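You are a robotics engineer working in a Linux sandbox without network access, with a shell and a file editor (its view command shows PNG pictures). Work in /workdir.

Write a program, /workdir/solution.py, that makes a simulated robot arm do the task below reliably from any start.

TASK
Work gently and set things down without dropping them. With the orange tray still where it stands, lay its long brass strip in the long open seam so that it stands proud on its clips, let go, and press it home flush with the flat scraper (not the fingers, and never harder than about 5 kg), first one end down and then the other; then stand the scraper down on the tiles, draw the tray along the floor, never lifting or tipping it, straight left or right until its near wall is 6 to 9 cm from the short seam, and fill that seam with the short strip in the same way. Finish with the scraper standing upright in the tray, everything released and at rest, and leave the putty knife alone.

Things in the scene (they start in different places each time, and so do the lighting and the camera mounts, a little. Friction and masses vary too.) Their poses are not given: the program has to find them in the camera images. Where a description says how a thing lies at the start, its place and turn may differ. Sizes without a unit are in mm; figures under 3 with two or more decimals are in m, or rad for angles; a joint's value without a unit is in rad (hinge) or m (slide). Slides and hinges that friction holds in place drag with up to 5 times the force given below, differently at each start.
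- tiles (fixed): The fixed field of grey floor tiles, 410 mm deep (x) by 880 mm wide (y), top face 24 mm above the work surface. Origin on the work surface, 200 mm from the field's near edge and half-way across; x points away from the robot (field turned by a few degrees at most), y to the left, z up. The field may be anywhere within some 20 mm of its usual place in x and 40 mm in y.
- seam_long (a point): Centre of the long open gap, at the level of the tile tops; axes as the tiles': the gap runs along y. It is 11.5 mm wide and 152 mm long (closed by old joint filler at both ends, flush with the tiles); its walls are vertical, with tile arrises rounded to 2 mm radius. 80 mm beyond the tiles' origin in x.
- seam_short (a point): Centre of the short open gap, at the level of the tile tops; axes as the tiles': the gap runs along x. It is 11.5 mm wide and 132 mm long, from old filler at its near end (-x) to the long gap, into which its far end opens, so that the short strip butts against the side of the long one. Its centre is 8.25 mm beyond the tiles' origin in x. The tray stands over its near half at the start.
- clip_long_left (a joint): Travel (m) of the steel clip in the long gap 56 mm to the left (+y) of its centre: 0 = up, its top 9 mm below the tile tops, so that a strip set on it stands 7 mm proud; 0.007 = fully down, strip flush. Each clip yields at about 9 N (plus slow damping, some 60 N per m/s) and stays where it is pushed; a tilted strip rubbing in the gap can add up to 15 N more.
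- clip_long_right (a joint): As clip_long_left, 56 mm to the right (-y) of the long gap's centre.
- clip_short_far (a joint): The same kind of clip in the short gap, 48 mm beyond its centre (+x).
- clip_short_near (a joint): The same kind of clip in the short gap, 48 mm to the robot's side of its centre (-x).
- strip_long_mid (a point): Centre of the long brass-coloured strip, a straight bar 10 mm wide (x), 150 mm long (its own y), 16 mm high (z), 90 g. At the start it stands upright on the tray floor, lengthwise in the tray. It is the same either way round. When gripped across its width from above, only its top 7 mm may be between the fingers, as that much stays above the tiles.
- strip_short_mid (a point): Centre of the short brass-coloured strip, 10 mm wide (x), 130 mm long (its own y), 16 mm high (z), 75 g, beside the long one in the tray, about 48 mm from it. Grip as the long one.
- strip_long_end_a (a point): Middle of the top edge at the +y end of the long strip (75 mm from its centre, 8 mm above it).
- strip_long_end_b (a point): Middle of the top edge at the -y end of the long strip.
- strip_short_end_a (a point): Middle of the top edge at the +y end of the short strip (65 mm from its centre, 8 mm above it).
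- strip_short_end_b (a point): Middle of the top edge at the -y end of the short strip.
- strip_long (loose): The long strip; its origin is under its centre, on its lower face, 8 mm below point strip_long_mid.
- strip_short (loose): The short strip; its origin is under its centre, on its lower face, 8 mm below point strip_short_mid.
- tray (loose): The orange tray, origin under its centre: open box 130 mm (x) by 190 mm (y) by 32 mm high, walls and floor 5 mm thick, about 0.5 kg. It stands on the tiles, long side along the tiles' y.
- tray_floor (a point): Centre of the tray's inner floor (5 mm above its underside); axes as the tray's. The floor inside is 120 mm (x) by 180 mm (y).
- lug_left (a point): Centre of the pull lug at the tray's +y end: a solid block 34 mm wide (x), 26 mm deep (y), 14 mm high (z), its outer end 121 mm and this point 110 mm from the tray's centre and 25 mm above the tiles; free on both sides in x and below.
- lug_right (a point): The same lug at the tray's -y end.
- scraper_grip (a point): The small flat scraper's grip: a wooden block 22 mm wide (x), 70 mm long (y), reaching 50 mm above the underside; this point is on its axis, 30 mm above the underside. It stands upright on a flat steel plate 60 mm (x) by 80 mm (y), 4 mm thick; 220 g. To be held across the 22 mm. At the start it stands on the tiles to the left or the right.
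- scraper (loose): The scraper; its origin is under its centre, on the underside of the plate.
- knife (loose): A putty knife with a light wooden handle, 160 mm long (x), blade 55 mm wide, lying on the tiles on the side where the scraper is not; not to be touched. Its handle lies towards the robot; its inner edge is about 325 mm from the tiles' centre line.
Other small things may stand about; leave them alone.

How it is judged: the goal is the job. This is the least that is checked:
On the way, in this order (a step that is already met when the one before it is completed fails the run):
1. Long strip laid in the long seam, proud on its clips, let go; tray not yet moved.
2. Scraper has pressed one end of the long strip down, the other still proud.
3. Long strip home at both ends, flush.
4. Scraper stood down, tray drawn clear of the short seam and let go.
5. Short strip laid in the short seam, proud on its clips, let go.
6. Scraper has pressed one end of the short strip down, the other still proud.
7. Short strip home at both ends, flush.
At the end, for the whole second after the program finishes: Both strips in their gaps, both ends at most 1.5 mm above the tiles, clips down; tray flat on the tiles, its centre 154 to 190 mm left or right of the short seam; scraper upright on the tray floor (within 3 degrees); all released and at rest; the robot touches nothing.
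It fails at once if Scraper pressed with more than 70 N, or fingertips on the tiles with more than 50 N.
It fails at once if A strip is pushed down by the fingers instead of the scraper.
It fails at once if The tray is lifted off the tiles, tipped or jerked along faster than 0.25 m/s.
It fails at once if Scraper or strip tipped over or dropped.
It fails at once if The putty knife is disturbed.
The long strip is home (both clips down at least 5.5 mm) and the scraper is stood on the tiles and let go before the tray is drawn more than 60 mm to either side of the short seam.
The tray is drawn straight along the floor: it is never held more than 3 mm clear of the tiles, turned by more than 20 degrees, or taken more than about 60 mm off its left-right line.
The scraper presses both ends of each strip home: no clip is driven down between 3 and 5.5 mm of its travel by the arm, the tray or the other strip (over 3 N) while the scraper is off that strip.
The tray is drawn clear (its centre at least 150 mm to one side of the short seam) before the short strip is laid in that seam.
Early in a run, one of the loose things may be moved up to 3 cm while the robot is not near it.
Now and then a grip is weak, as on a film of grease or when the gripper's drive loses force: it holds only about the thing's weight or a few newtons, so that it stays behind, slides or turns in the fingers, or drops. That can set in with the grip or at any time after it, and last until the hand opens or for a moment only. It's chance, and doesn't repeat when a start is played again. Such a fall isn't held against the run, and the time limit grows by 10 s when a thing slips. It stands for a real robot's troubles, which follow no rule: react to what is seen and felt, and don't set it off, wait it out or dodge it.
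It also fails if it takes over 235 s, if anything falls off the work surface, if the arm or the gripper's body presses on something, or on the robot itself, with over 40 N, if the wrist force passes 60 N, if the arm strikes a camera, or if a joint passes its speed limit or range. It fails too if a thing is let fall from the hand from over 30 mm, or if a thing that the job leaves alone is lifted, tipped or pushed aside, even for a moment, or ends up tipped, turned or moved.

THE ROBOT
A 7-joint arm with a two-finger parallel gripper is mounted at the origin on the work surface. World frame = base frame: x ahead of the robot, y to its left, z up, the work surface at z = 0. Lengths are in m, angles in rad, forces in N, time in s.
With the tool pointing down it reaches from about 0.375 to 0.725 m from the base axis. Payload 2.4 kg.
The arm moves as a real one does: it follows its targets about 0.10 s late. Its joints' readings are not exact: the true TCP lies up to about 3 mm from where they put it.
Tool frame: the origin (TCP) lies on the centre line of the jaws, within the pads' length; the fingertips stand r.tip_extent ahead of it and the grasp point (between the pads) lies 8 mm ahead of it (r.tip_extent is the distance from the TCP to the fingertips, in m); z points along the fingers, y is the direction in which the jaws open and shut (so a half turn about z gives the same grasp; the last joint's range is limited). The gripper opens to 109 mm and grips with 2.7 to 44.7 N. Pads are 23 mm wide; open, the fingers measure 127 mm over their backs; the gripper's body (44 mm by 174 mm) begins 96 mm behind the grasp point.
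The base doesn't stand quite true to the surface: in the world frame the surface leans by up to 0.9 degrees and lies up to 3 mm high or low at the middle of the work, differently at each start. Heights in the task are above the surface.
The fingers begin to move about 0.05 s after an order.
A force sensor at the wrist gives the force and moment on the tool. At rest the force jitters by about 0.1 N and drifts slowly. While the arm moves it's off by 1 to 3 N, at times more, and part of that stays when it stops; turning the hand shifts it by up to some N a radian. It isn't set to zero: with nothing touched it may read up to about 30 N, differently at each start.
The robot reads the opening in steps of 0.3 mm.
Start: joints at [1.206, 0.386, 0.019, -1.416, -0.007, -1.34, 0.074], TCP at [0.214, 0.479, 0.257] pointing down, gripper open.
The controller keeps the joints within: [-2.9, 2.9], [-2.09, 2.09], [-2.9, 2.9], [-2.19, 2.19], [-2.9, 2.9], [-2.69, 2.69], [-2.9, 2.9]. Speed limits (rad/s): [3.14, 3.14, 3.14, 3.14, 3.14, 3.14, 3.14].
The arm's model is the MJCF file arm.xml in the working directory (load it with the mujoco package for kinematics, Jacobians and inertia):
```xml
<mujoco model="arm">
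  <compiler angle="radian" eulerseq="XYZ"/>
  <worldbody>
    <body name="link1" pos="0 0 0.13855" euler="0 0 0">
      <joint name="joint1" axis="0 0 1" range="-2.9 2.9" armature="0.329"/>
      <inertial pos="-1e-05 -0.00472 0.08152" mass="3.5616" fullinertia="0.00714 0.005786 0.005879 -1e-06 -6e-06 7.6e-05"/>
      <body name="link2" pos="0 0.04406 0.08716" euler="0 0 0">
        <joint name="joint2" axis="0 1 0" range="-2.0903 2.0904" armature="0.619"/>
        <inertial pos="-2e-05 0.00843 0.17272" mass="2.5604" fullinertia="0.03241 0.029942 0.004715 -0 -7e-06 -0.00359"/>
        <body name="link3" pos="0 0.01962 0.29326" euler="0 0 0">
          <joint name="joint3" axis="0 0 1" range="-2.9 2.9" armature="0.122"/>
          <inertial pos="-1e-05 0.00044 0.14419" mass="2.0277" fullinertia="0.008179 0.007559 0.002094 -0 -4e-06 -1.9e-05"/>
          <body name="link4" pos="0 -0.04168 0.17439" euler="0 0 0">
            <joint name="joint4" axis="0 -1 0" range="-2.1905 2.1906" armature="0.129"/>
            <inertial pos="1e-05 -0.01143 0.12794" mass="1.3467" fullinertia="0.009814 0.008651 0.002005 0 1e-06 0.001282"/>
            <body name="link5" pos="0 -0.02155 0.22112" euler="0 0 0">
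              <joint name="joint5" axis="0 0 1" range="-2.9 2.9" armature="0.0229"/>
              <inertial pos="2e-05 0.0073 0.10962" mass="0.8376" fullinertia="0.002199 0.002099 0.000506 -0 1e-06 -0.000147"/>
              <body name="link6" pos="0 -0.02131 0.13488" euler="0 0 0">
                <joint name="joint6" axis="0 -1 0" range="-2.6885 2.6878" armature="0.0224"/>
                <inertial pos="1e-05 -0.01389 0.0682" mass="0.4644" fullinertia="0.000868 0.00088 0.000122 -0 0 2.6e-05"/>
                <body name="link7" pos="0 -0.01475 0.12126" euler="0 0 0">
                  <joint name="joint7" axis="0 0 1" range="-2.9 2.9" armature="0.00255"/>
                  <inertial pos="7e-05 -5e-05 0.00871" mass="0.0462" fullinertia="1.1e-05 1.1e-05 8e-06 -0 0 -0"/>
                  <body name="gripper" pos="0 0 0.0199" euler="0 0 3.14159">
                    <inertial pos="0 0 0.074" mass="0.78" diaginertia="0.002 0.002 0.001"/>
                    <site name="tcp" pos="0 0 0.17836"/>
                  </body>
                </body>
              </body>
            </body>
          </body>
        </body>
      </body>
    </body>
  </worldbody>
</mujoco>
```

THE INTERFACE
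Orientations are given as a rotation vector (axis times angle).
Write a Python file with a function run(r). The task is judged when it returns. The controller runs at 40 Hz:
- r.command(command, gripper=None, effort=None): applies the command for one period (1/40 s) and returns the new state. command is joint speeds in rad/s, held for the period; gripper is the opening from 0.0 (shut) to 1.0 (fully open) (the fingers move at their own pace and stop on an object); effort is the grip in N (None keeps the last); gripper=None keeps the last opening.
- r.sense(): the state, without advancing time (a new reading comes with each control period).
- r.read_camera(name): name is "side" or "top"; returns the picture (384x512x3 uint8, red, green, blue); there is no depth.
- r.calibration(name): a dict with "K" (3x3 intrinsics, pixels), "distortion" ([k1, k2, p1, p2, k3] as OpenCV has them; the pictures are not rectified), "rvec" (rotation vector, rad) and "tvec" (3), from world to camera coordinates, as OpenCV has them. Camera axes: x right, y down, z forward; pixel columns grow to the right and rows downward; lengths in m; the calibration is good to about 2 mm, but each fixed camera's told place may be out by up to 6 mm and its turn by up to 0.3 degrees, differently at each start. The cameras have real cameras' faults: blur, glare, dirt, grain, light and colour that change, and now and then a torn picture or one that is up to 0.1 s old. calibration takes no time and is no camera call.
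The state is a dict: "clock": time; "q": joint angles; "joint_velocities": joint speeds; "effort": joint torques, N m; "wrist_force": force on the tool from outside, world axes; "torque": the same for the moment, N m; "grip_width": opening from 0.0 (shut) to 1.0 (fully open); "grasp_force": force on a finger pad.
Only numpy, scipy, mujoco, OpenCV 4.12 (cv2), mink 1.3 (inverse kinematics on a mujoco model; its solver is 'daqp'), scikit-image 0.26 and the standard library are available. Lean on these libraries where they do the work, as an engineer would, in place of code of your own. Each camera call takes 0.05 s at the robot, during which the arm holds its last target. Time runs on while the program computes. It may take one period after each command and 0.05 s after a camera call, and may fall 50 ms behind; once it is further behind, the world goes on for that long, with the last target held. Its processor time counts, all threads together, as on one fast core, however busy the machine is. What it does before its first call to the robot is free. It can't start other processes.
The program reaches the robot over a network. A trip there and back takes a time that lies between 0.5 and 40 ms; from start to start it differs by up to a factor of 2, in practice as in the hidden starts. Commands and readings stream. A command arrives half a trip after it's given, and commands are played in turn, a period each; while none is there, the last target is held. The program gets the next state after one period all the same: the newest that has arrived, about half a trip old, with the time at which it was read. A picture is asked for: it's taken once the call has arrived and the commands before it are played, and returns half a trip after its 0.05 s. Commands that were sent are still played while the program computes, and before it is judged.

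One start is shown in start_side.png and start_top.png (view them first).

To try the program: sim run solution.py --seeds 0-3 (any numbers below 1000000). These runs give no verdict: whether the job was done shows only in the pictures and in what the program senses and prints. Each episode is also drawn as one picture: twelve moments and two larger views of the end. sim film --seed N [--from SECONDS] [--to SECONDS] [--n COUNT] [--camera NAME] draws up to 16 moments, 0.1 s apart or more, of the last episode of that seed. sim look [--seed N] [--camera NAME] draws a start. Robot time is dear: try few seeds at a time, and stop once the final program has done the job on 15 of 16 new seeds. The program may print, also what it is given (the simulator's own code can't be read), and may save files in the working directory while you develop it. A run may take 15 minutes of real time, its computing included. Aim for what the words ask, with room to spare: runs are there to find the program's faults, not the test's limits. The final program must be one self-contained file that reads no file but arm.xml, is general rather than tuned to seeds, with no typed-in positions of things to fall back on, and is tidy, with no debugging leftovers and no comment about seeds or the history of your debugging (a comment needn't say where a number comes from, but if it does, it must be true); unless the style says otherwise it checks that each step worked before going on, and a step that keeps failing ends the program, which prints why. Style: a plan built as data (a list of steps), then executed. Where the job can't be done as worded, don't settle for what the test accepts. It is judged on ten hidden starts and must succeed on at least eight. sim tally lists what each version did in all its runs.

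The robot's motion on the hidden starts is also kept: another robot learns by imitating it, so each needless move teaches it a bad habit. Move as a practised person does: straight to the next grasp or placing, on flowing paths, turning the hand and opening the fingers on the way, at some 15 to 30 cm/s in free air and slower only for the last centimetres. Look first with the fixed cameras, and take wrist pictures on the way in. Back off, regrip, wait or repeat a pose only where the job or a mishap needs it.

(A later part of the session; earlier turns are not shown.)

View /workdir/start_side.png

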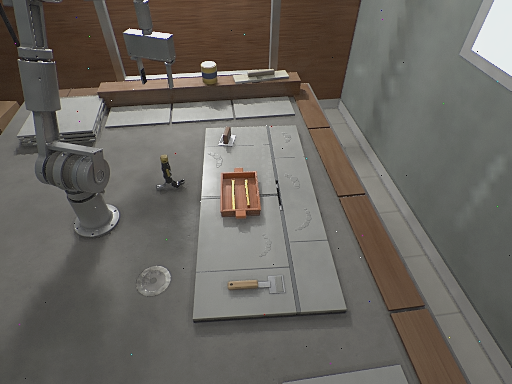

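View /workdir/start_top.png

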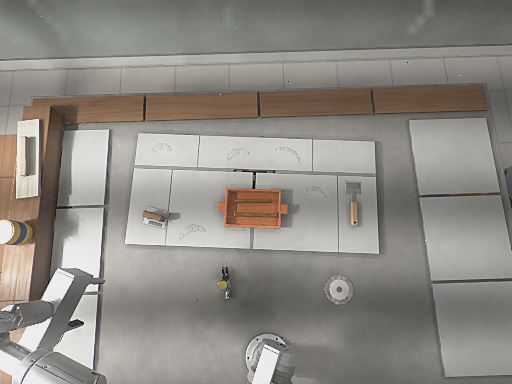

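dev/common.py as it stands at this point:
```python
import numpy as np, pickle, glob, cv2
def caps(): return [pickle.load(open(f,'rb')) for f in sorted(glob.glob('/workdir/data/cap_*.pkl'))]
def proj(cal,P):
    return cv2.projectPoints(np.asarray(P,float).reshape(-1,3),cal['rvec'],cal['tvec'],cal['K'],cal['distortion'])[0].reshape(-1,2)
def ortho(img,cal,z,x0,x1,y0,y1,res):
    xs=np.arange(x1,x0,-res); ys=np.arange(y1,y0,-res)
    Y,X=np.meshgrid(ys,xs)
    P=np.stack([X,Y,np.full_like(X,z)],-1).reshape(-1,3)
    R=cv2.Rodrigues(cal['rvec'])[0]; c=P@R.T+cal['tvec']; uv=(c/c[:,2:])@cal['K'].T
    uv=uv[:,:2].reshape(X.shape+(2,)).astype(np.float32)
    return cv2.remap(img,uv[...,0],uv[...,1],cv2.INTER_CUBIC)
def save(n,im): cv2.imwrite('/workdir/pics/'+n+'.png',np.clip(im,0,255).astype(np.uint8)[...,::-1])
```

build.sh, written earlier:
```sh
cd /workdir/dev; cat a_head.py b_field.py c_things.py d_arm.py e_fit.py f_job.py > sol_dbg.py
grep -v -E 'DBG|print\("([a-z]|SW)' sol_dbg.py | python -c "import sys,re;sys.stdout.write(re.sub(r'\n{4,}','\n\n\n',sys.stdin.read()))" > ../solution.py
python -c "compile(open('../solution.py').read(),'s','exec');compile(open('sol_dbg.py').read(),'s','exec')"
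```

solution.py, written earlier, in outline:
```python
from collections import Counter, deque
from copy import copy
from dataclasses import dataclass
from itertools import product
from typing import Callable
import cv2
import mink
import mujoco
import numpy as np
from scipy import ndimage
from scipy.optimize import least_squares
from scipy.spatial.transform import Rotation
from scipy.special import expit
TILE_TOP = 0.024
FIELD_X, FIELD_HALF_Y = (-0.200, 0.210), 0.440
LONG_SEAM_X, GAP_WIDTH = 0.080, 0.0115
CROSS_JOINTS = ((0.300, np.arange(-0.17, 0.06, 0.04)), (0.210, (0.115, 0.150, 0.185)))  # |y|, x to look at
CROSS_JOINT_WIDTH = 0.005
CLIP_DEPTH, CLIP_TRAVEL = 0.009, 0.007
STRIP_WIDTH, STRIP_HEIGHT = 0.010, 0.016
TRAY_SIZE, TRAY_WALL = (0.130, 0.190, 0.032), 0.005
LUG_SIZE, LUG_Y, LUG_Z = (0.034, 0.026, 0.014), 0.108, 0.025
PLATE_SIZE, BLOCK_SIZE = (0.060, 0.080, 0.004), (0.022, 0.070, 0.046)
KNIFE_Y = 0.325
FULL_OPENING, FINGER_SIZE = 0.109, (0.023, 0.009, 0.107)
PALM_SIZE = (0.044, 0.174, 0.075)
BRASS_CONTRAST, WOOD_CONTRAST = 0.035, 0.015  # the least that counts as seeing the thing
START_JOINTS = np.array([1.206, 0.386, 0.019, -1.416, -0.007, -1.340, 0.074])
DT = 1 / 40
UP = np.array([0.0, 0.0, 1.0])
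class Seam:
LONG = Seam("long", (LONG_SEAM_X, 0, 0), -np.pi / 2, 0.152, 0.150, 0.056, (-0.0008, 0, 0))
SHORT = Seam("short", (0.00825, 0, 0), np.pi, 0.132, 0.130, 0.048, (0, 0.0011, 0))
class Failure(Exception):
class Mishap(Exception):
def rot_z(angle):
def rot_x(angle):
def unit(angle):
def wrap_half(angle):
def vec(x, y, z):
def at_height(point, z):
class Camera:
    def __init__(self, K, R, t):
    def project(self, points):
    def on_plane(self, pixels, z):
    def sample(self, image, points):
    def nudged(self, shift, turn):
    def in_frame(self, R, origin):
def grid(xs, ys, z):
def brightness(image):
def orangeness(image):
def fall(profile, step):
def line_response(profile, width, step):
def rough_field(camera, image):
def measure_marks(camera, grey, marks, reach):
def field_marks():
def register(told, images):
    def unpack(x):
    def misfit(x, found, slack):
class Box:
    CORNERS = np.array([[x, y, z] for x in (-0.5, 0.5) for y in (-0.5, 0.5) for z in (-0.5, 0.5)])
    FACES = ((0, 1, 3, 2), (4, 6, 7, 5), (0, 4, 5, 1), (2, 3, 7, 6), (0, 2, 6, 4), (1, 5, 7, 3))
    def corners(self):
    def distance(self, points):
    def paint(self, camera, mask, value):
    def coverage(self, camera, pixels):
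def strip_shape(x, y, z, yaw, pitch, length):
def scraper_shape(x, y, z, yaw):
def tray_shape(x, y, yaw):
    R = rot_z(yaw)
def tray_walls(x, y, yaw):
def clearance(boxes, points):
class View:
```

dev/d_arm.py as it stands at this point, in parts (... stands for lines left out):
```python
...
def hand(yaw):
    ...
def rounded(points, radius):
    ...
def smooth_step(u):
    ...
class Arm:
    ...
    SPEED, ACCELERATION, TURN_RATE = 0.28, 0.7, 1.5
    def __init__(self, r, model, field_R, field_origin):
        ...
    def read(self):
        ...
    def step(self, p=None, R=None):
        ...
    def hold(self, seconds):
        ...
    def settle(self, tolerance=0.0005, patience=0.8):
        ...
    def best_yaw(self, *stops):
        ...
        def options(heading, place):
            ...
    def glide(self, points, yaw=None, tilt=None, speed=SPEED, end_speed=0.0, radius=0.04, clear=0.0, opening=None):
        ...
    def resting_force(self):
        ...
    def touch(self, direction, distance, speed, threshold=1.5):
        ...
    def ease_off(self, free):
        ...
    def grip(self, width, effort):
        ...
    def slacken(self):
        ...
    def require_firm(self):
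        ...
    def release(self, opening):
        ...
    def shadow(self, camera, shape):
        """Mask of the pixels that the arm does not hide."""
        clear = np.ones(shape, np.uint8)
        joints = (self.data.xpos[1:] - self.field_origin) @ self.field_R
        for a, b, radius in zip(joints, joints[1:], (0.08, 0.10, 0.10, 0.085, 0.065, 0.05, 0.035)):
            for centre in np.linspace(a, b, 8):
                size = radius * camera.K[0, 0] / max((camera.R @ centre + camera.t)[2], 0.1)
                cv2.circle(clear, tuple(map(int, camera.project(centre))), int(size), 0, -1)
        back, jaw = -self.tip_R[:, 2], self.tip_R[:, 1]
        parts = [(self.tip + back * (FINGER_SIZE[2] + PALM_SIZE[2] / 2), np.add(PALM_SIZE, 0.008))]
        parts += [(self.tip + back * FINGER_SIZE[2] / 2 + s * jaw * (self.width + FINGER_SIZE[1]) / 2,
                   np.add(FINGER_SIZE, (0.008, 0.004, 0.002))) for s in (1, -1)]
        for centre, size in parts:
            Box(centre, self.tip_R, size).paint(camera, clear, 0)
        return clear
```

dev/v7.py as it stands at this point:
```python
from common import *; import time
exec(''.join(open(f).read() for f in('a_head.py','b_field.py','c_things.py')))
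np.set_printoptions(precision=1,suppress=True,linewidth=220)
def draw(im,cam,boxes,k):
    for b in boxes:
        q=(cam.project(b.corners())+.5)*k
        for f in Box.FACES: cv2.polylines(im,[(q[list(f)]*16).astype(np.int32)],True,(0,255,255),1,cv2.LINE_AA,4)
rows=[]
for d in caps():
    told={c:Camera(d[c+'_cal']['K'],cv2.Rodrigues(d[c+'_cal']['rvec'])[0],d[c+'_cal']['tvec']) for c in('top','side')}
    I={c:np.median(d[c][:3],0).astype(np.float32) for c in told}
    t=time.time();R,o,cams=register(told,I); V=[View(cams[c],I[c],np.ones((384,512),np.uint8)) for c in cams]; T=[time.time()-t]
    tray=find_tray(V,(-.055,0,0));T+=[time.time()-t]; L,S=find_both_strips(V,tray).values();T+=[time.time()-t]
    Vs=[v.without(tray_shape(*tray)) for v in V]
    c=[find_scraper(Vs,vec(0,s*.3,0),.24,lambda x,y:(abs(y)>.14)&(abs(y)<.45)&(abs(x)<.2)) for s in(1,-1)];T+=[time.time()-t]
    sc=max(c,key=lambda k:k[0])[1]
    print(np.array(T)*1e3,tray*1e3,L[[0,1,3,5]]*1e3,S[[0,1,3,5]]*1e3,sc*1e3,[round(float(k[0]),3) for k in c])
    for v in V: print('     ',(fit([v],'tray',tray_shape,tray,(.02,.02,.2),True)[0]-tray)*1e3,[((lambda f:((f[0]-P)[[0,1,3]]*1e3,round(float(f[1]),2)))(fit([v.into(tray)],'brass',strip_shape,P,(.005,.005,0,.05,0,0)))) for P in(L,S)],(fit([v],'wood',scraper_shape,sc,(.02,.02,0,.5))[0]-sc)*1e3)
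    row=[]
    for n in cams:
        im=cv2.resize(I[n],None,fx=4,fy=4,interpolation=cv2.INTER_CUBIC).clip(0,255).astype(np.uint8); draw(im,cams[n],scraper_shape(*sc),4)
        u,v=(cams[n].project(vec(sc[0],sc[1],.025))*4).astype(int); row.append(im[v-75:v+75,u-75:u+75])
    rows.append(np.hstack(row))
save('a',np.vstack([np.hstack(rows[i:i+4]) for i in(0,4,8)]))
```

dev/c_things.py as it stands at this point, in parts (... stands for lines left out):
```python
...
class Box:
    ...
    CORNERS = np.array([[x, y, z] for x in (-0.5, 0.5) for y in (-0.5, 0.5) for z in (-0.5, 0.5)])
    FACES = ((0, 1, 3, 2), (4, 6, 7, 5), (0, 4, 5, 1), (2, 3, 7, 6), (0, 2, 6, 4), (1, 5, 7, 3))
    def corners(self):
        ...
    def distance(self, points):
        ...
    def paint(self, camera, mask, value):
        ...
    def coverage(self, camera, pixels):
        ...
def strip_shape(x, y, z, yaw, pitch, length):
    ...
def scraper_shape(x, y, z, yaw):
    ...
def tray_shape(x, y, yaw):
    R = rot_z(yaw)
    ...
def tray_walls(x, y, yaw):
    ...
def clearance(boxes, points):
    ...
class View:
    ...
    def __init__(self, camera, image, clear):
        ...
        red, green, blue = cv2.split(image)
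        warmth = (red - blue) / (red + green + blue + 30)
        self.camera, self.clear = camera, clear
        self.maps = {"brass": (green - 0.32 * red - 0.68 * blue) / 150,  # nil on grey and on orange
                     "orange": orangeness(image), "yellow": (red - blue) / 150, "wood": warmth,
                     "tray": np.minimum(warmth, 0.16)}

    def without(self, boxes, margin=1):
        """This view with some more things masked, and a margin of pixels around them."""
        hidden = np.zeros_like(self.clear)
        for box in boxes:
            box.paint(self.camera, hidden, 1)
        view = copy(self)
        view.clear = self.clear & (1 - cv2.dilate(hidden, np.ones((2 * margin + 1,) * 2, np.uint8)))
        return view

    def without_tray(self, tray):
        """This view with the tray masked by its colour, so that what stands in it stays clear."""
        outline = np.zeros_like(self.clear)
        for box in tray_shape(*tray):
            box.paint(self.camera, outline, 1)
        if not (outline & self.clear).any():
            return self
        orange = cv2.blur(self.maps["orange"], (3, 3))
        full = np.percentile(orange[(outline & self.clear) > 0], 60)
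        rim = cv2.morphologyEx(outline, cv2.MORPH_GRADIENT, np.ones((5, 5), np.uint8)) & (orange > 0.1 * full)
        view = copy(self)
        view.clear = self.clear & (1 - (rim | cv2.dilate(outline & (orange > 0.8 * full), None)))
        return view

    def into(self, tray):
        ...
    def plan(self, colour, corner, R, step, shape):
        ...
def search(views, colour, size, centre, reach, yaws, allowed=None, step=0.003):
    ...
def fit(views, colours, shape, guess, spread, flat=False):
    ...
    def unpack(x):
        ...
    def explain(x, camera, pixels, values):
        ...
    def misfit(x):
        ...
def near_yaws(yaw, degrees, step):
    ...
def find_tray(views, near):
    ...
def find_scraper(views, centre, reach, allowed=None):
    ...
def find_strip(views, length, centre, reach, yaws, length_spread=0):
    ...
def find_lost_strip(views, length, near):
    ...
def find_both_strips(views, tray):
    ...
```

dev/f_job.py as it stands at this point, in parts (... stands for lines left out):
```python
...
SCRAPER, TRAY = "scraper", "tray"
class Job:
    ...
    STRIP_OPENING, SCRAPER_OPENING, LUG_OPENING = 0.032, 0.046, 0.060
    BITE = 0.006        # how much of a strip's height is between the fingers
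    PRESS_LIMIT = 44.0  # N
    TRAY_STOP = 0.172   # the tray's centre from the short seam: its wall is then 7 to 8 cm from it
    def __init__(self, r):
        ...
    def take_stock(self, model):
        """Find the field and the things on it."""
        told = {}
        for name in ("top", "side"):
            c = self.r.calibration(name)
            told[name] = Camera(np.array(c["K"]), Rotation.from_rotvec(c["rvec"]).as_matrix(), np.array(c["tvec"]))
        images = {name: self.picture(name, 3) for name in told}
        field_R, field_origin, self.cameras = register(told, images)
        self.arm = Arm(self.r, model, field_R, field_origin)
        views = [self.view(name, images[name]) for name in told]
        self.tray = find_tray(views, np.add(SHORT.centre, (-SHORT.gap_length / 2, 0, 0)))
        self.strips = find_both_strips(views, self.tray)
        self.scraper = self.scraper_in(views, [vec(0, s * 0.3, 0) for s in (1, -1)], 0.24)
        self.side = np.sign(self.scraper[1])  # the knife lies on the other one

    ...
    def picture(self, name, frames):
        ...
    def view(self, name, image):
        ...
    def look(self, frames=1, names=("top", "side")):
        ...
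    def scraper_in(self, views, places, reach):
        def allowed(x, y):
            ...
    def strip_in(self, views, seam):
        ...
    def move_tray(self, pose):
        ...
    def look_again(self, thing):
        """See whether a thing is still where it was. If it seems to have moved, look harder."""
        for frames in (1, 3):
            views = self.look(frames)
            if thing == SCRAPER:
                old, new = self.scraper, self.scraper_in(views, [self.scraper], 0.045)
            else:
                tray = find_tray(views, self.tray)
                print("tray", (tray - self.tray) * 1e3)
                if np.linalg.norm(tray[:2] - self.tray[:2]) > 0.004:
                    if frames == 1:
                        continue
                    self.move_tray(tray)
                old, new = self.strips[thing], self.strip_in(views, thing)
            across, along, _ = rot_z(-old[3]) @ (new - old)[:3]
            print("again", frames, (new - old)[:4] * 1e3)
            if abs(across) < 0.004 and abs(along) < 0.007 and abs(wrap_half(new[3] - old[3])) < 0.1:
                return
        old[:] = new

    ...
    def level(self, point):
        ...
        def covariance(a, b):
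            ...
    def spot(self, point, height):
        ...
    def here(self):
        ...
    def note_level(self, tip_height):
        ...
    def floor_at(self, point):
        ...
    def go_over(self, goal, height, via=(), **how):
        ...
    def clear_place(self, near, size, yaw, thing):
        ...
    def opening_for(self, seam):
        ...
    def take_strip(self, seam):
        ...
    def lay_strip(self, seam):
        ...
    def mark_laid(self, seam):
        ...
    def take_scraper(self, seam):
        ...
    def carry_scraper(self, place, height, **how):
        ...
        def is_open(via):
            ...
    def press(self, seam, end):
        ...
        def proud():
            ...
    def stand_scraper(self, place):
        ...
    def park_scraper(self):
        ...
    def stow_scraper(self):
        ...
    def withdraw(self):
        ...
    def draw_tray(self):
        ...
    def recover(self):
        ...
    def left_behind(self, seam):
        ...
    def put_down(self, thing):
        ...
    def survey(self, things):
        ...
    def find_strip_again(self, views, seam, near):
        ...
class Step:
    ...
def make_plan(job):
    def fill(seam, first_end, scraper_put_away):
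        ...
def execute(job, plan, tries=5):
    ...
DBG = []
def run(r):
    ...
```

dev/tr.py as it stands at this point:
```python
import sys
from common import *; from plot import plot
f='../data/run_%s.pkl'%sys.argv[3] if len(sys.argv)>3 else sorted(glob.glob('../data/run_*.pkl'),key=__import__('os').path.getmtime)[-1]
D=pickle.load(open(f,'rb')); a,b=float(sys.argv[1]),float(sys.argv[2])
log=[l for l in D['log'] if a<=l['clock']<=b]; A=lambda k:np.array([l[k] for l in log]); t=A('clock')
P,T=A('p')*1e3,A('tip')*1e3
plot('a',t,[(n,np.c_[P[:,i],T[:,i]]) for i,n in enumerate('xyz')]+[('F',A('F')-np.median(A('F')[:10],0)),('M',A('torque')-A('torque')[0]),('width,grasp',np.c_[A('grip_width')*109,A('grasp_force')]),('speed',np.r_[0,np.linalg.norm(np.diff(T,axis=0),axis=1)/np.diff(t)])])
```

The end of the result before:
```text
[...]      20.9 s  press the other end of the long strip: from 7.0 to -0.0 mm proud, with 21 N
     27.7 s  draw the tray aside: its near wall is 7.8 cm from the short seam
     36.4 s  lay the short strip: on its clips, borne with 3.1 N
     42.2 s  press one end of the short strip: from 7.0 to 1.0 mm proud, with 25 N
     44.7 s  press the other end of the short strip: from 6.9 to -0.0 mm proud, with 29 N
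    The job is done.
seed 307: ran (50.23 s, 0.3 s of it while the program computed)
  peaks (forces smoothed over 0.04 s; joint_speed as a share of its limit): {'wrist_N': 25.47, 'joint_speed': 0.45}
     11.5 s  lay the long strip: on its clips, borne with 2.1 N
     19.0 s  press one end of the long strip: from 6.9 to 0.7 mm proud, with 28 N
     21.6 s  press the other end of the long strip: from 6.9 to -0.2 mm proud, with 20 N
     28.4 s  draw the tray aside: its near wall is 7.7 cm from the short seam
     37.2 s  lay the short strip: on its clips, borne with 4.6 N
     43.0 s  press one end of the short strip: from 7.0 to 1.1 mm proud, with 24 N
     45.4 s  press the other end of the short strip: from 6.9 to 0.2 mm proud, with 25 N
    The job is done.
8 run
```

```bash
cd /workdir; T="0.3 3 6 9 11.4 12 12.6 13.2 16.5"; fs=""; for t in $T; do fs="$fs $(sim film --seed 304 --from $t --to $t --n 1 --camera top | sed 's/picture: //')"; done; T="$T" python - $fs <<'E'
import cv2,numpy as np,sys,os
t=[]
for f,s in zip(sys.argv[1:],os.environ['T'].split()):
    i=cv2.resize(cv2.imread(f)[140:310,130:470],None,fx=1.9,fy=1.9,interpolation=cv2.INTER_CUBIC); cv2.putText(i,s,(5,20),0,.7,(0,0,255),2); t.append(i)
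cv2.imwrite('pics/a.png',np.vstack([np.hstack(t[i:i+3]) for i in(0,3,6)]))
E
```

View /workdir/pics/a.png

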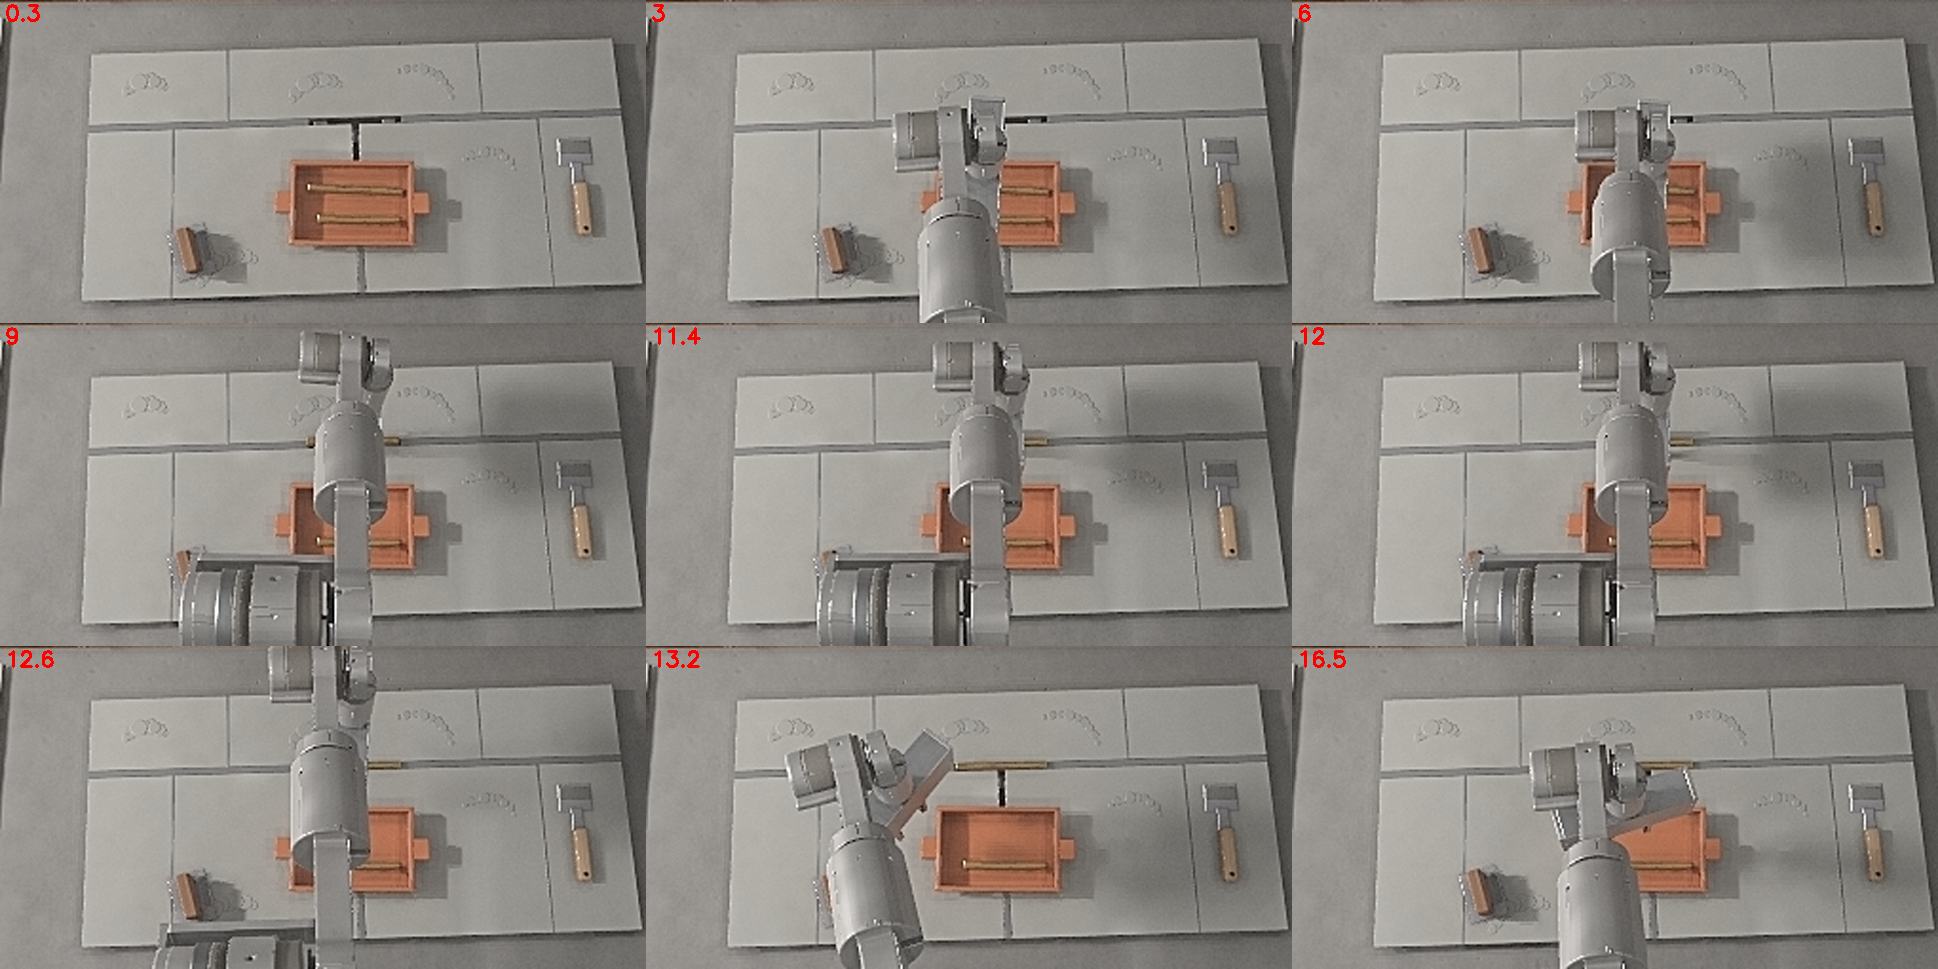

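```bash
cd /workdir/dev; python - <<'E'
def sub(s,a,b):
    assert s.count(a)==1,(s.count(a),a)
    return s.replace(a,b)
s=open('d_arm.py').read()
s=sub(s,'''        for a, b, radius in zip(joints, joints[1:], (0.08, 0.10, 0.10, 0.085, 0.065, 0.05, 0.035)):
''','''        links = list(zip(joints, joints[1:], (0.08, 0.10, 0.09, 0.075, 0.065, 0.05, 0.035)))
        for joint, reach, radius in ((3, 0.09, 0.075), (5, 0.045, 0.045)):  # the elbow's and wrist's motors stand out
            links.append((joints[joint], joints[joint] - reach * self.data.xaxis[joint] @ self.field_R, radius))
        for a, b, radius in links:
''')
open('d_arm.py','w').write(s)
s=open('c_things.py').read()
s=sub(s,'''        view = copy(self)
        view.clear = self.clear & (1 - cv2.dilate(hidden, np.ones((2 * margin + 1,) * 2, np.uint8)))
        return view
''','''        return self.only(1 - cv2.dilate(hidden, np.ones((2 * margin + 1,) * 2, np.uint8)))
''')
s=sub(s,'''        view = copy(self)
        view.clear = self.clear & (1 - (rim | cv2.dilate(outline & (orange > 0.8 * full), None)))
        return view
''','''        return self.only(1 - (rim | cv2.dilate(outline & (orange > 0.8 * full), None)))
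''')
s=sub(s,'''    def without(self, boxes''','''    def only(self, clear):
        """This view with all but these pixels masked."""
        view = copy(self)
        view.clear = self.clear & clear
        return view

    def without(self, boxes''')
open('c_things.py','w').write(s)
s=open('f_job.py').read()
s=sub(s,"        views = [self.view(name, images[name]) for name in told]","        views = self.first_views = [self.view(name, images[name]) for name in told]")
s=sub(s,'''                old, new = self.scraper, self.scraper_in(views, [self.scraper], 0.045)
''','''                # What the arm hides skews the estimate, so it is set against the first pictures, hidden alike.
                first = [a.only(b.clear) for a, b in zip(self.first_views, views)]
                was, now = (self.scraper_in(v, [self.scraper], 0.045) for v in (first, views))
                old, new = self.scraper, self.scraper + now - was
''')
open('f_job.py','w').write(s)
E
sh build.sh; cat > v14.py <<'E'
from common import *
import sys,os; sys.path.insert(0,'/workdir'); os.chdir('..')
import solution as S
np.set_printoptions(precision=1,suppress=True,linewidth=220)
class R:
    tip_extent=.019
    def __init__(s,D): s.D=D; s.P=iter(D['pics'])
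    def sense(s): return s.D['log'][0]
    def calibration(s,n): return s.D['cal'][n]
    def read_camera(s,n): return next(s.P)[2]
ims=[]
for f in sorted(glob.glob('data/run_*.pkl'))[-26:]:
    D=pickle.load(open(f,'rb')); P=D['pics']; k=[i for i,p in enumerate(P[:-2]) if 10<p[0]<15 and p[1]=='top' and P[i+1][1]=='side' and P[i-1][0]!=p[0]]
    if not k: continue
    j=S.Job(R(D)); i=k[0]; j.arm.state=min(D['log'],key=lambda l:abs(l['clock']-P[i][0])); j.arm.read()
    V=[j.view(P[n][1],P[n][2].astype(np.float32)) for n in(i,i+1)]; out=[]
    for W in(V,[V[0].only(V[0].clear*0),V[1]]):
        was,now=(j.scraper_in(v,[j.scraper],.045) for v in([a.only(b.clear) for a,b in zip(j.first_views,W)],W))
        for d in(now-j.scraper,now-was): out.append(np.r_[d[:2]*1e3,np.degrees(S.wrap_half(d[3]))])
    print(j.scraper[:2]*1e3,'both: abs',out[0],'diff',out[1],' side only: abs',out[2],'diff',out[3])
    im=P[i][2].copy(); im[cv2.morphologyEx(V[0].clear,cv2.MORPH_GRADIENT,np.ones((2,2),np.uint8))>0]=(255,0,0); ims.append(cv2.resize(im[100:384,120:390],None,fx=1.5,fy=1.5))
save('a',np.hstack(ims[:4]))
E
OMP_NUM_THREADS=1 python -B v14.py
```

View /workdir/pics/a.png

```text
[ 36.9 347.2] both: abs [-0.4  0.1 -3.7] diff [ 0.  -0.   0.3]  side only: abs [-0.3  5.8  3.6] diff [-0.2 -0.6  0.1]
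[   3.1 -264.7] both: abs [ 0.3  0.2 -0.2] diff [ 0.3  0.2 -0.2]  side only: abs [ 0.5  0.3 -0.4] diff [-0.1 -0.  -0.1]
[ 57.8 336.2] both: abs [-0.1 -0.  -0. ] diff [-0.1 -0.  -0. ]  side only: abs [-0.4  4.5 -0.7] diff [-0.  -0.4  0.7]
[ 69.3 259.1] both: abs [-0.1 -0.2  0.4] diff [ 0.1 -0.   0.5]  side only: abs [-1.8 -5.1 -1.1] diff [ 18.1  21.9 -55.9]
[ -81.  -263.3] both: abs [-0.2  0.4  0.3] diff [-0.2  0.4  0.3]  side only: abs [0.3 1.3 2.3] diff [0.6 7.4 2.3]
[ -37.7 -283. ] both: abs [-0.1  0.6 -0.1] diff [-0.   0.4 -0.1]  side only: abs [0.2 0.2 0.3] diff [ 0.   0.9 -0.2]
[ -86.2 -265.9] both: abs [ 0.   0.  -0.1] diff [ 0.   0.  -0.1]  side only: abs [ 0.5 -3.5 -0.5] diff [-0.  -0.2 -0. ]
[ -86.2 -265.9] both: abs [-0.  -0.  -0.1] diff [ 0.  -0.  -0.1]  side only: abs [ 0.5 -3.4 -0.5] diff [-0.  0. -0.]
[-130.3  277.4] both: abs [ -6.8 -35.2  25.4] diff [ -7.5 -39.7  20.2]  side only: abs [ -6.8 -35.2  25.4] diff [ -7.5 -39.7  20.2]
[ -69.9 -272.1] both: abs [ 0.  -0.  -0.2] diff [ 0.  -0.1 -0.2]  side only: abs [ 0.1 -2.3 -0.6] diff [ 0.1 -0.2 -0.1]
[-93.6 250.1] both: abs [ 0.5 -0.4 -3. ] diff [-0.3 -2.5  0.4]  side only: abs [ 0.4 -0.9 -2.8] diff [-0.4 -2.4  0.6]
[-102.8  238. ] both: abs [-1.7  2.5  2.5] diff [-0.  -0.5  0.4]  side only: abs [-1.7  2.5  2.5] diff [-0.  -0.5  0.4]
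Traceback (most recent call last):
  File "/workdir/dev/v14.py", line 18, in <module>
    was,now=(j.scraper_in(v,[j.scraper],.045) for v in([a.only(b.clear) for a,b in zip(j.first_views,W)],W))
    ^^^^^^^
  File "/workdir/dev/v14.py", line 18, in <genexpr>
    was,now=(j.scraper_in(v,[j.scraper],.045) for v in([a.only(b.clear) for a,b in zip(j.first_views,W)],W))
             ~~~~~~~~~~~~^^^^^^^^^^^^^^^^^^^^
  File "/workdir/solution.py", line 866, in scraper_in
    raise Mishap("the scraper is not to be seen")
solution.Mishap: the scraper is not to be seen
```

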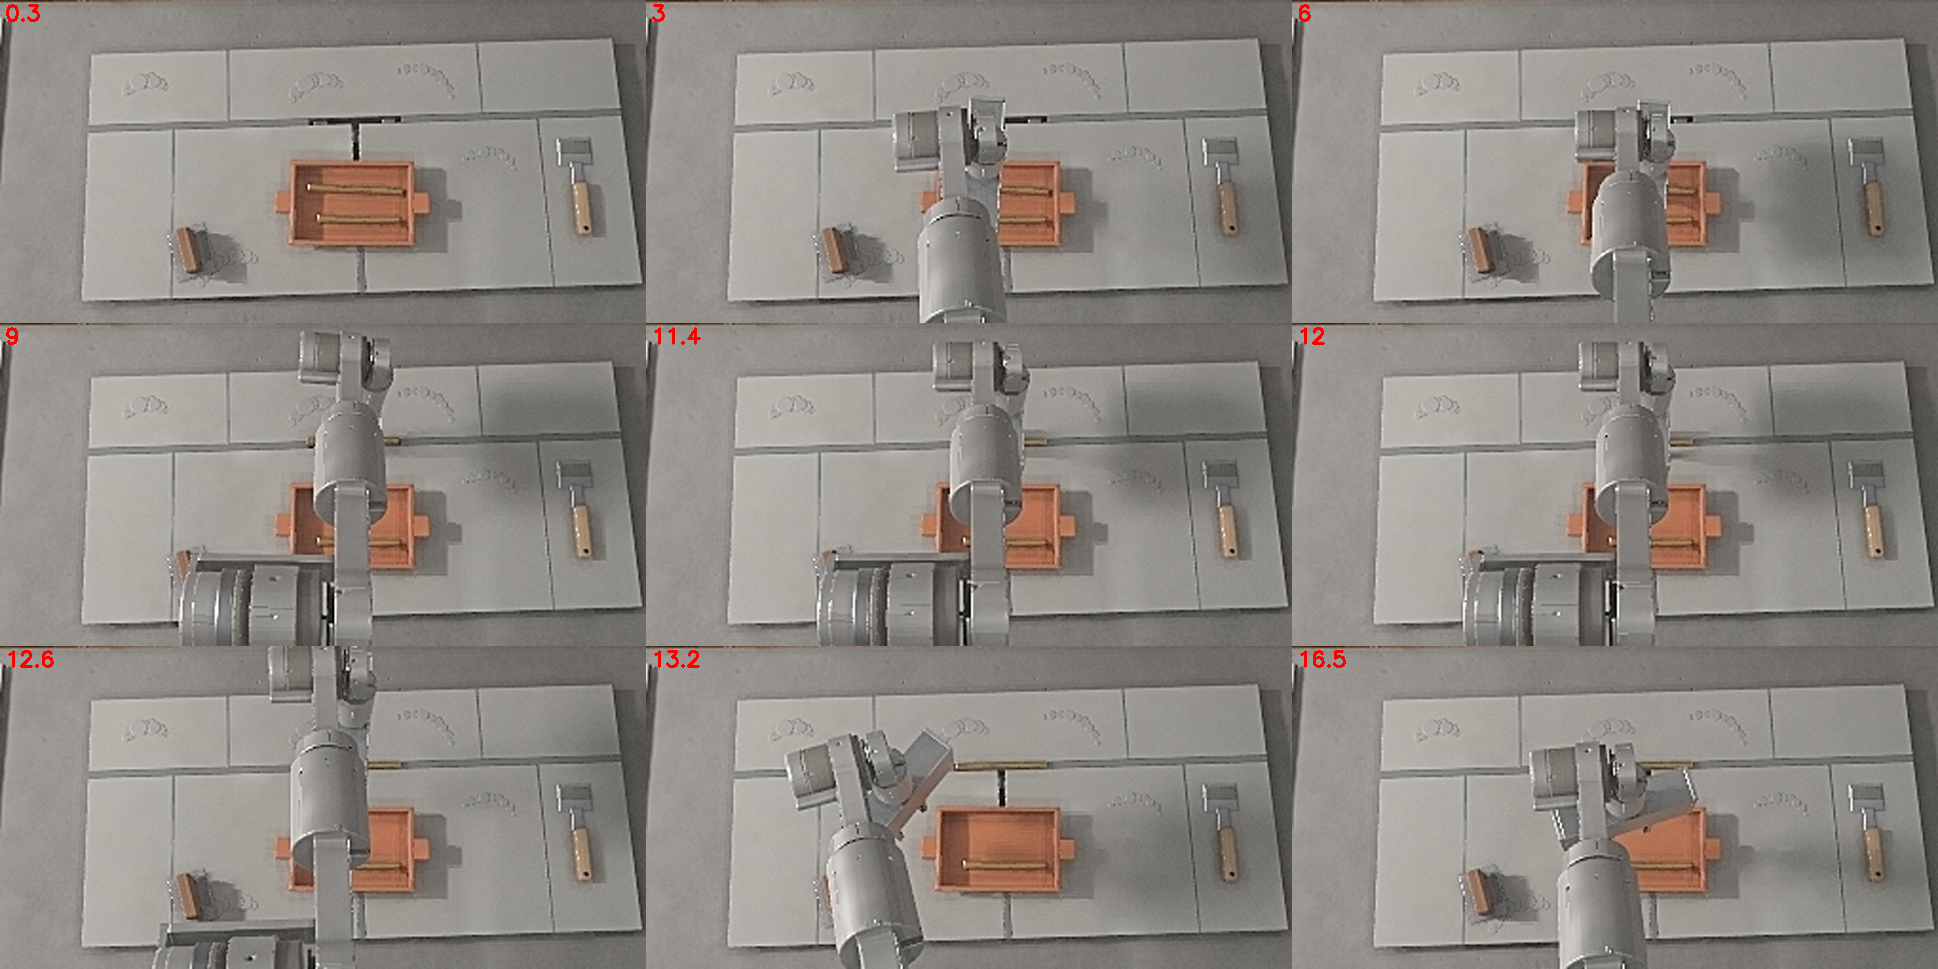

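```bash
cd /workdir/dev; wc -l *.py; cat c_things.py; cat v14.py
```

```bash
cd /workdir/dev; cat f_job.py
```

```bash
cd /workdir/dev; cat a_head.py b_field.py d_arm.py
```

```text
    66 a_head.py
   170 b_field.py
   242 c_things.py
    11 cap.py
    12 common.py
   222 d_arm.py
    96 e_fit.py
    38 exp1.py
   575 f_job.py
     4 gf.py
    11 head.py
    24 held.py
    57 log.py
   165 p_vision1.py
    14 plot.py
  1371 sol_dbg.py
     7 tj.py
     7 tr.py
    13 v1.py
     8 v10.py
    11 v11.py
    22 v12.py
    11 v13.py
    22 v14.py
    10 v2.py
    16 v3.py
    11 v4.py
    14 v5.py
     6 v6.py
    24 v7.py
    14 v8.py
    21 v9.py
  3295 total
# ---------------------------------------------------------------- finding things

@dataclass
class Box:
    centre: np.ndarray
    R: np.ndarray
    size: tuple

    CORNERS = np.array([[x, y, z] for x in (-0.5, 0.5) for y in (-0.5, 0.5) for z in (-0.5, 0.5)])
    FACES = ((0, 1, 3, 2), (4, 6, 7, 5), (0, 4, 5, 1), (2, 3, 7, 6), (0, 2, 6, 4), (1, 5, 7, 3))

    def corners(self):
        return self.centre + (self.CORNERS * self.size) @ self.R.T

    def distance(self, points):
        """How far points are from the box, seen from above."""
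        local = (points[..., :2] - self.centre[:2]) @ self.R[:2, :2]
        return np.linalg.norm(np.maximum(np.abs(local) - np.divide(self.size[:2], 2), 0), axis=-1)

    def paint(self, camera, mask, value):
        outline = cv2.convexHull(np.rint(camera.project(self.corners())).astype(np.int32))
        cv2.fillConvexPoly(mask, outline, value)

    def coverage(self, camera, pixels):
        """For each face turned to the camera, the share of each pixel that it covers."""
        quads = camera.project(self.corners())[np.array(self.FACES)]
        eye = (camera.centre - self.centre) @ self.R / self.size
        quads = quads[np.stack([eye < -0.5, eye > 0.5], 1).ravel()]
        edges = np.roll(quads, -1, 1) - quads
        normals = edges[..., ::-1] * [1, -1] / (np.linalg.norm(edges, axis=2, keepdims=True) + 1e-9)
        inside = expit((normals @ pixels.T - (normals * quads).sum(2)[..., None]) / 0.3)
        return np.maximum(inside[:, :2] + inside[:, 2:] - 1, 0).prod(1)


def strip_shape(x, y, z, yaw, pitch, length):
    return [Box(vec(x, y, z), rot_z(yaw) @ rot_x(pitch), (STRIP_WIDTH, length, STRIP_HEIGHT))]


def scraper_shape(x, y, z, yaw):
    return [Box(vec(x, y, z + PLATE_SIZE[2] + BLOCK_SIZE[2] / 2), rot_z(yaw), BLOCK_SIZE)]


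def tray_shape(x, y, yaw):
    R = rot_z(yaw)
    lugs = [Box(vec(x, y, LUG_Z) + s * LUG_Y * R[:, 1], R, LUG_SIZE) for s in (1, -1)]
    return [Box(vec(x, y, TRAY_SIZE[2] / 2), R, TRAY_SIZE)] + lugs


def tray_walls(x, y, yaw):
    """Each wall of the tray, with its outward direction."""
    R, walls = rot_z(yaw), []
    for axis in (0, 1):
        size = tuple(TRAY_WALL if i == axis else s for i, s in enumerate(TRAY_SIZE))
        for outward in (R[:, axis], -R[:, axis]):
            centre = vec(x, y, TRAY_SIZE[2] / 2) + outward * (TRAY_SIZE[axis] - TRAY_WALL) / 2
            walls.append((Box(centre, R, size), outward))
    return walls


def clearance(boxes, points):
    return np.min([box.distance(points) for box in boxes], 0)


class View:
    """One camera's picture as maps of colour, with a mask of the pixels that the arm leaves clear."""

    def __init__(self, camera, image, clear):
        tiles = camera.sample(image, grid(np.arange(-0.19, 0.2, 0.02), np.arange(-0.42, 0.42, 0.02), 0))
        tiles = tiles.reshape(-1, 3)
        usable = tiles[tiles.max(1) <= max(240, np.percentile(tiles.max(1), 10))]
        image = image * (150 / np.median(usable, 0))
        red, green, blue = cv2.split(image)
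        warmth = (red - blue) / (red + green + blue + 30)
        self.camera, self.clear = camera, clear
        self.maps = {"brass": (green - 0.32 * red - 0.68 * blue) / 150,  # nil on grey and on orange
                     "orange": orangeness(image), "yellow": (red - blue) / 150, "wood": warmth,
                     "tray": np.minimum(warmth, 0.16)}

    def only(self, clear):
        """This view with all but these pixels masked."""
        view = copy(self)
        view.clear = self.clear & clear
        return view

    def without(self, boxes, margin=1):
        """This view with some more things masked, and a margin of pixels around them."""
        hidden = np.zeros_like(self.clear)
        for box in boxes:
            box.paint(self.camera, hidden, 1)
        return self.only(1 - cv2.dilate(hidden, np.ones((2 * margin + 1,) * 2, np.uint8)))

    def without_tray(self, tray):
        """This view with the tray masked by its colour, so that what stands in it stays clear."""
        outline = np.zeros_like(self.clear)
        for box in tray_shape(*tray):
            box.paint(self.camera, outline, 1)
        if not (outline & self.clear).any():
            return self
        orange = cv2.blur(self.maps["orange"], (3, 3))
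        full = np.percentile(orange[(outline & self.clear) > 0], 60)
        rim = cv2.morphologyEx(outline, cv2.MORPH_GRADIENT, np.ones((5, 5), np.uint8)) & (orange > 0.1 * full)
        return self.only(1 - (rim | cv2.dilate(outline & (orange > 0.8 * full), None)))

    def into(self, tray):
        """This view with those walls of the tray masked that hide some of its inside."""
        return self.without([wall for wall, outward in tray_walls(*tray)
                             if (self.camera.centre - wall.centre) @ outward > 0], 0)

    def plan(self, colour, corner, R, step, shape):
        """Weighted colour and weights on a level grid whose rows run along R's y."""
        c = self.camera
        H = c.K @ np.c_[c.R @ R[:, 1] * step, c.R @ R[:, 0] * step, c.R @ corner + c.t]
        values, weights = (cv2.warpPerspective(m, H, shape, flags=cv2.INTER_LINEAR | cv2.WARP_INVERSE_MAP)
                           for m in (self.maps[colour], self.clear.astype(np.float32)))
        return np.array([values * weights, weights])


def search(views, colour, size, centre, reach, yaws, allowed=None, step=0.003):
    """The level rectangle that stands out most in this colour, the nearer of equals: (contrast, x, y, yaw)."""
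    half = int((reach + size[1] / 2 + 0.02) / step)
    offsets = np.arange(-half, half + 1) * step
    inner = np.array([int(s / step) | 1 for s in size[::-1]])
    outer, best = inner + 6, (-np.inf, 0, 0, 0)
    for yaw in yaws:
        R = rot_z(yaw)
        corner = centre + R @ vec(offsets[0], offsets[0], 0)
        plans = sum(v.plan(colour, corner, R, step, (len(offsets),) * 2) for v in views)
        inside, both = (np.array([cv2.boxFilter(p, -1, tuple(map(int, k)), normalize=False) for p in plans])
                        for k in (inner, outer))
        around = both - inside
        score = (inside[0] - inside[1] * around[0] / (around[1] + 1)) / np.maximum(inside[1], 0.7 * inner.prod())
        x = centre[0] + R[0, 0] * offsets[:, None] + R[0, 1] * offsets
        y = centre[1] + R[1, 0] * offsets[:, None] + R[1, 1] * offsets
        away = np.hypot(x - centre[0], y - centre[1]) / reach
        score = np.where((away <= 1) & (allowed(x, y) if allowed else True), score * (1 - 0.2 * away), -np.inf)
        i = score.argmax()
        best = max(best, (score.flat[i], x.flat[i], y.flat[i], yaw))
    return best


def fit(views, colours, shape, guess, spread, flat=False):
    """Refine a shape's parameters against the pictures; those with no spread stay as guessed.
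    Each face has its own tint unless the thing is flat in colour. Also returns its contrast in the
    first of the colours."""
    guess, spread = np.array(guess, float), np.array(spread, float)
    free, patches = spread > 0, []
    for view in views:
        near = np.zeros_like(view.clear)
        for box in shape(*guess):
            box.paint(view.camera, near, 1)
        seen = np.count_nonzero(near & view.clear)
        if seen > max(20, 0.15 * np.count_nonzero(near)):
            border = np.ones((9, 9), np.uint8)
            rows, columns = np.nonzero((cv2.dilate(near, border) - cv2.erode(near, border)) & view.clear)
            values = np.column_stack([view.maps[colour][rows, columns] for colour in colours.split()])
            patches.append([view.camera, np.c_[columns, rows].astype(float), values, values.std(0) + 1e-3])
    if not patches:
        return guess, 0.0

    def unpack(x):
        full = guess.copy()
        full[free] += x * spread[free]
        return full

    def explain(x, camera, pixels, values):
        faces = np.vstack([box.coverage(camera, pixels) for box in shape(*unpack(x))])
        whole = np.minimum(faces.sum(0), 1)
        A = np.vstack([np.ones(len(values)), whole] + ([] if flat else [faces])).T
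        tints = np.linalg.solve(A.T @ A + np.diag([1e-6, 1e-6] + [0.3] * (A.shape[1] - 2)), A.T @ values)
        model = A @ tints
        return model - values, (model - tints[0])[:, 0].sum() / (whole.sum() + 1)

    def misfit(x):
        return np.concatenate([(explain(x, *patch[:3])[0] / (2 * patch[3])).ravel() for patch in patches] + [x])

    x = np.zeros(free.sum())
    for _ in range(2):
        x = least_squares(misfit, x, method="lm", ftol=1e-3, max_nfev=60).x
        for patch in patches:
            patch[3] = explain(x, *patch[:3])[0].std(0) + 1e-3
    return unpack(x), max(explain(x, *patch[:3])[1] for patch in patches)


def near_yaws(yaw, degrees, step):
    return yaw + np.radians(np.arange(-degrees, degrees + 0.1, step))


def find_tray(views, near):
    """The tray's (x, y, yaw), looked for around a pose."""
    _, *pose = search(views, "orange", TRAY_SIZE[:2], at_height(near, TRAY_SIZE[2] / 2), 0.05,
                      near_yaws(near[2], 12, 4), step=0.004)
    pose, contrast = fit(views, "tray", tray_shape, pose, (0.02, 0.02, 0.2), flat=True)
    if contrast < 0.06:
        raise Mishap("the tray is not to be seen")
    return pose


def find_scraper(views, centre, reach, allowed=None):
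    """(contrast, pose) of the likeliest scraper. Its grip is a redder wood than the knife's handle."""
    contrast, x, y, yaw = search(views, "orange", BLOCK_SIZE[:2], at_height(centre, 0.035), reach,
                                 near_yaws(0, 90, 15), allowed, step=0.004)
    pose, _ = fit(views, "wood", scraper_shape, (x, y, 0, yaw), (0.02, 0.02, 0, 0.5))
    return contrast, pose


def find_strip(views, length, centre, reach, yaws, length_spread=0):
    """(contrast, pose) of a strip that stands level near this centre."""
    top = centre + STRIP_HEIGHT / 2 * UP
    _, x, y, yaw = search(views, "brass", (STRIP_WIDTH, length), top, reach, yaws)
    pose, contrast = fit(views, "brass", strip_shape, (x, y, centre[2], yaw, 0, length),
                         (0.005, 0.005, 0, 0.05, 0, length_spread))
    return contrast, pose


def find_lost_strip(views, length, near):
    """(contrast, pose) of a strip that may lie anyhow around this place."""
    size = (STRIP_WIDTH, length)
    _, x, y, yaw = search(views, "brass", size, at_height(near, 0.015), 0.16, near_yaws(0, 90, 4),
                          lambda x, y: np.abs(y) < KNIFE_Y - 0.03)
    # The cameras agree on its place only at the height of its top.
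    (_, x, y, yaw), top = max((search(views, "brass", size, vec(x, y, z), 0.06, near_yaws(yaw, 6, 2)), z)
                              for z in np.arange(0.003, 0.04, 0.004))
    pose, contrast = fit(views, "brass", strip_shape, (x, y, top - STRIP_HEIGHT / 2, yaw, 0, length),
                         (0.004, 0.004, 0.003, 0.04, 0.03, 0))
    return contrast, pose


def find_both_strips(views, tray):
    """The poses of the long and the short strip in the tray."""
    rest = views = [view.into(tray) for view in views]
    centre, poses = at_height(tray, TRAY_WALL + STRIP_HEIGHT / 2), []
    for _ in range(2):
        contrast, pose = find_strip(rest, 0.140, centre, 0.06, near_yaws(tray[2], 21, 3), 0.02)
        if contrast < BRASS_CONTRAST:
            raise Mishap("the strips are not both to be seen in the tray")
        poses.append(pose)
        rest = [view.without(strip_shape(*pose)) for view in rest]
    poses.sort(key=lambda pose: -pose[5])
    return {seam: fit(views, "brass", strip_shape, [*pose[:5], seam.strip_length], (0.005, 0.005, 0, 0.05, 0, 0))[0]
            for seam, pose in zip((LONG, SHORT), poses)}


from common import *
import sys,os; sys.path.insert(0,'/workdir'); os.chdir('..')
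import solution as S
np.set_printoptions(precision=1,suppress=True,linewidth=220)
class R:
    tip_extent=.019
    def __init__(s,D): s.D=D; s.P=iter(D['pics'])
    def sense(s): return s.D['log'][0]
    def calibration(s,n): return s.D['cal'][n]
    def read_camera(s,n): return next(s.P)[2]
ims=[]
for f in sorted(glob.glob('data/run_*.pkl'))[-26:]:
    D=pickle.load(open(f,'rb')); P=D['pics']; k=[i for i,p in enumerate(P[:-2]) if 10<p[0]<15 and p[1]=='top' and P[i+1][1]=='side' and P[i-1][0]!=p[0]]
    if not k: continue
    j=S.Job(R(D)); i=k[0]; j.arm.state=min(D['log'],key=lambda l:abs(l['clock']-P[i][0])); j.arm.read()
    V=[j.view(P[n][1],P[n][2].astype(np.float32)) for n in(i,i+1)]; out=[]
    for W in(V,[V[0].only(V[0].clear*0),V[1]]):
        was,now=(j.scraper_in(v,[j.scraper],.045) for v in([a.only(b.clear) for a,b in zip(j.first_views,W)],W))
        for d in(now-j.scraper,now-was): out.append(np.r_[d[:2]*1e3,np.degrees(S.wrap_half(d[3]))])
    print(j.scraper[:2]*1e3,'both: abs',out[0],'diff',out[1],' side only: abs',out[2],'diff',out[3])
    im=P[i][2].copy(); im[cv2.morphologyEx(V[0].clear,cv2.MORPH_GRADIENT,np.ones((2,2),np.uint8))>0]=(255,0,0); ims.append(cv2.resize(im[100:384,120:390],None,fx=1.5,fy=1.5))
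save('a',np.hstack(ims[:4]))
```

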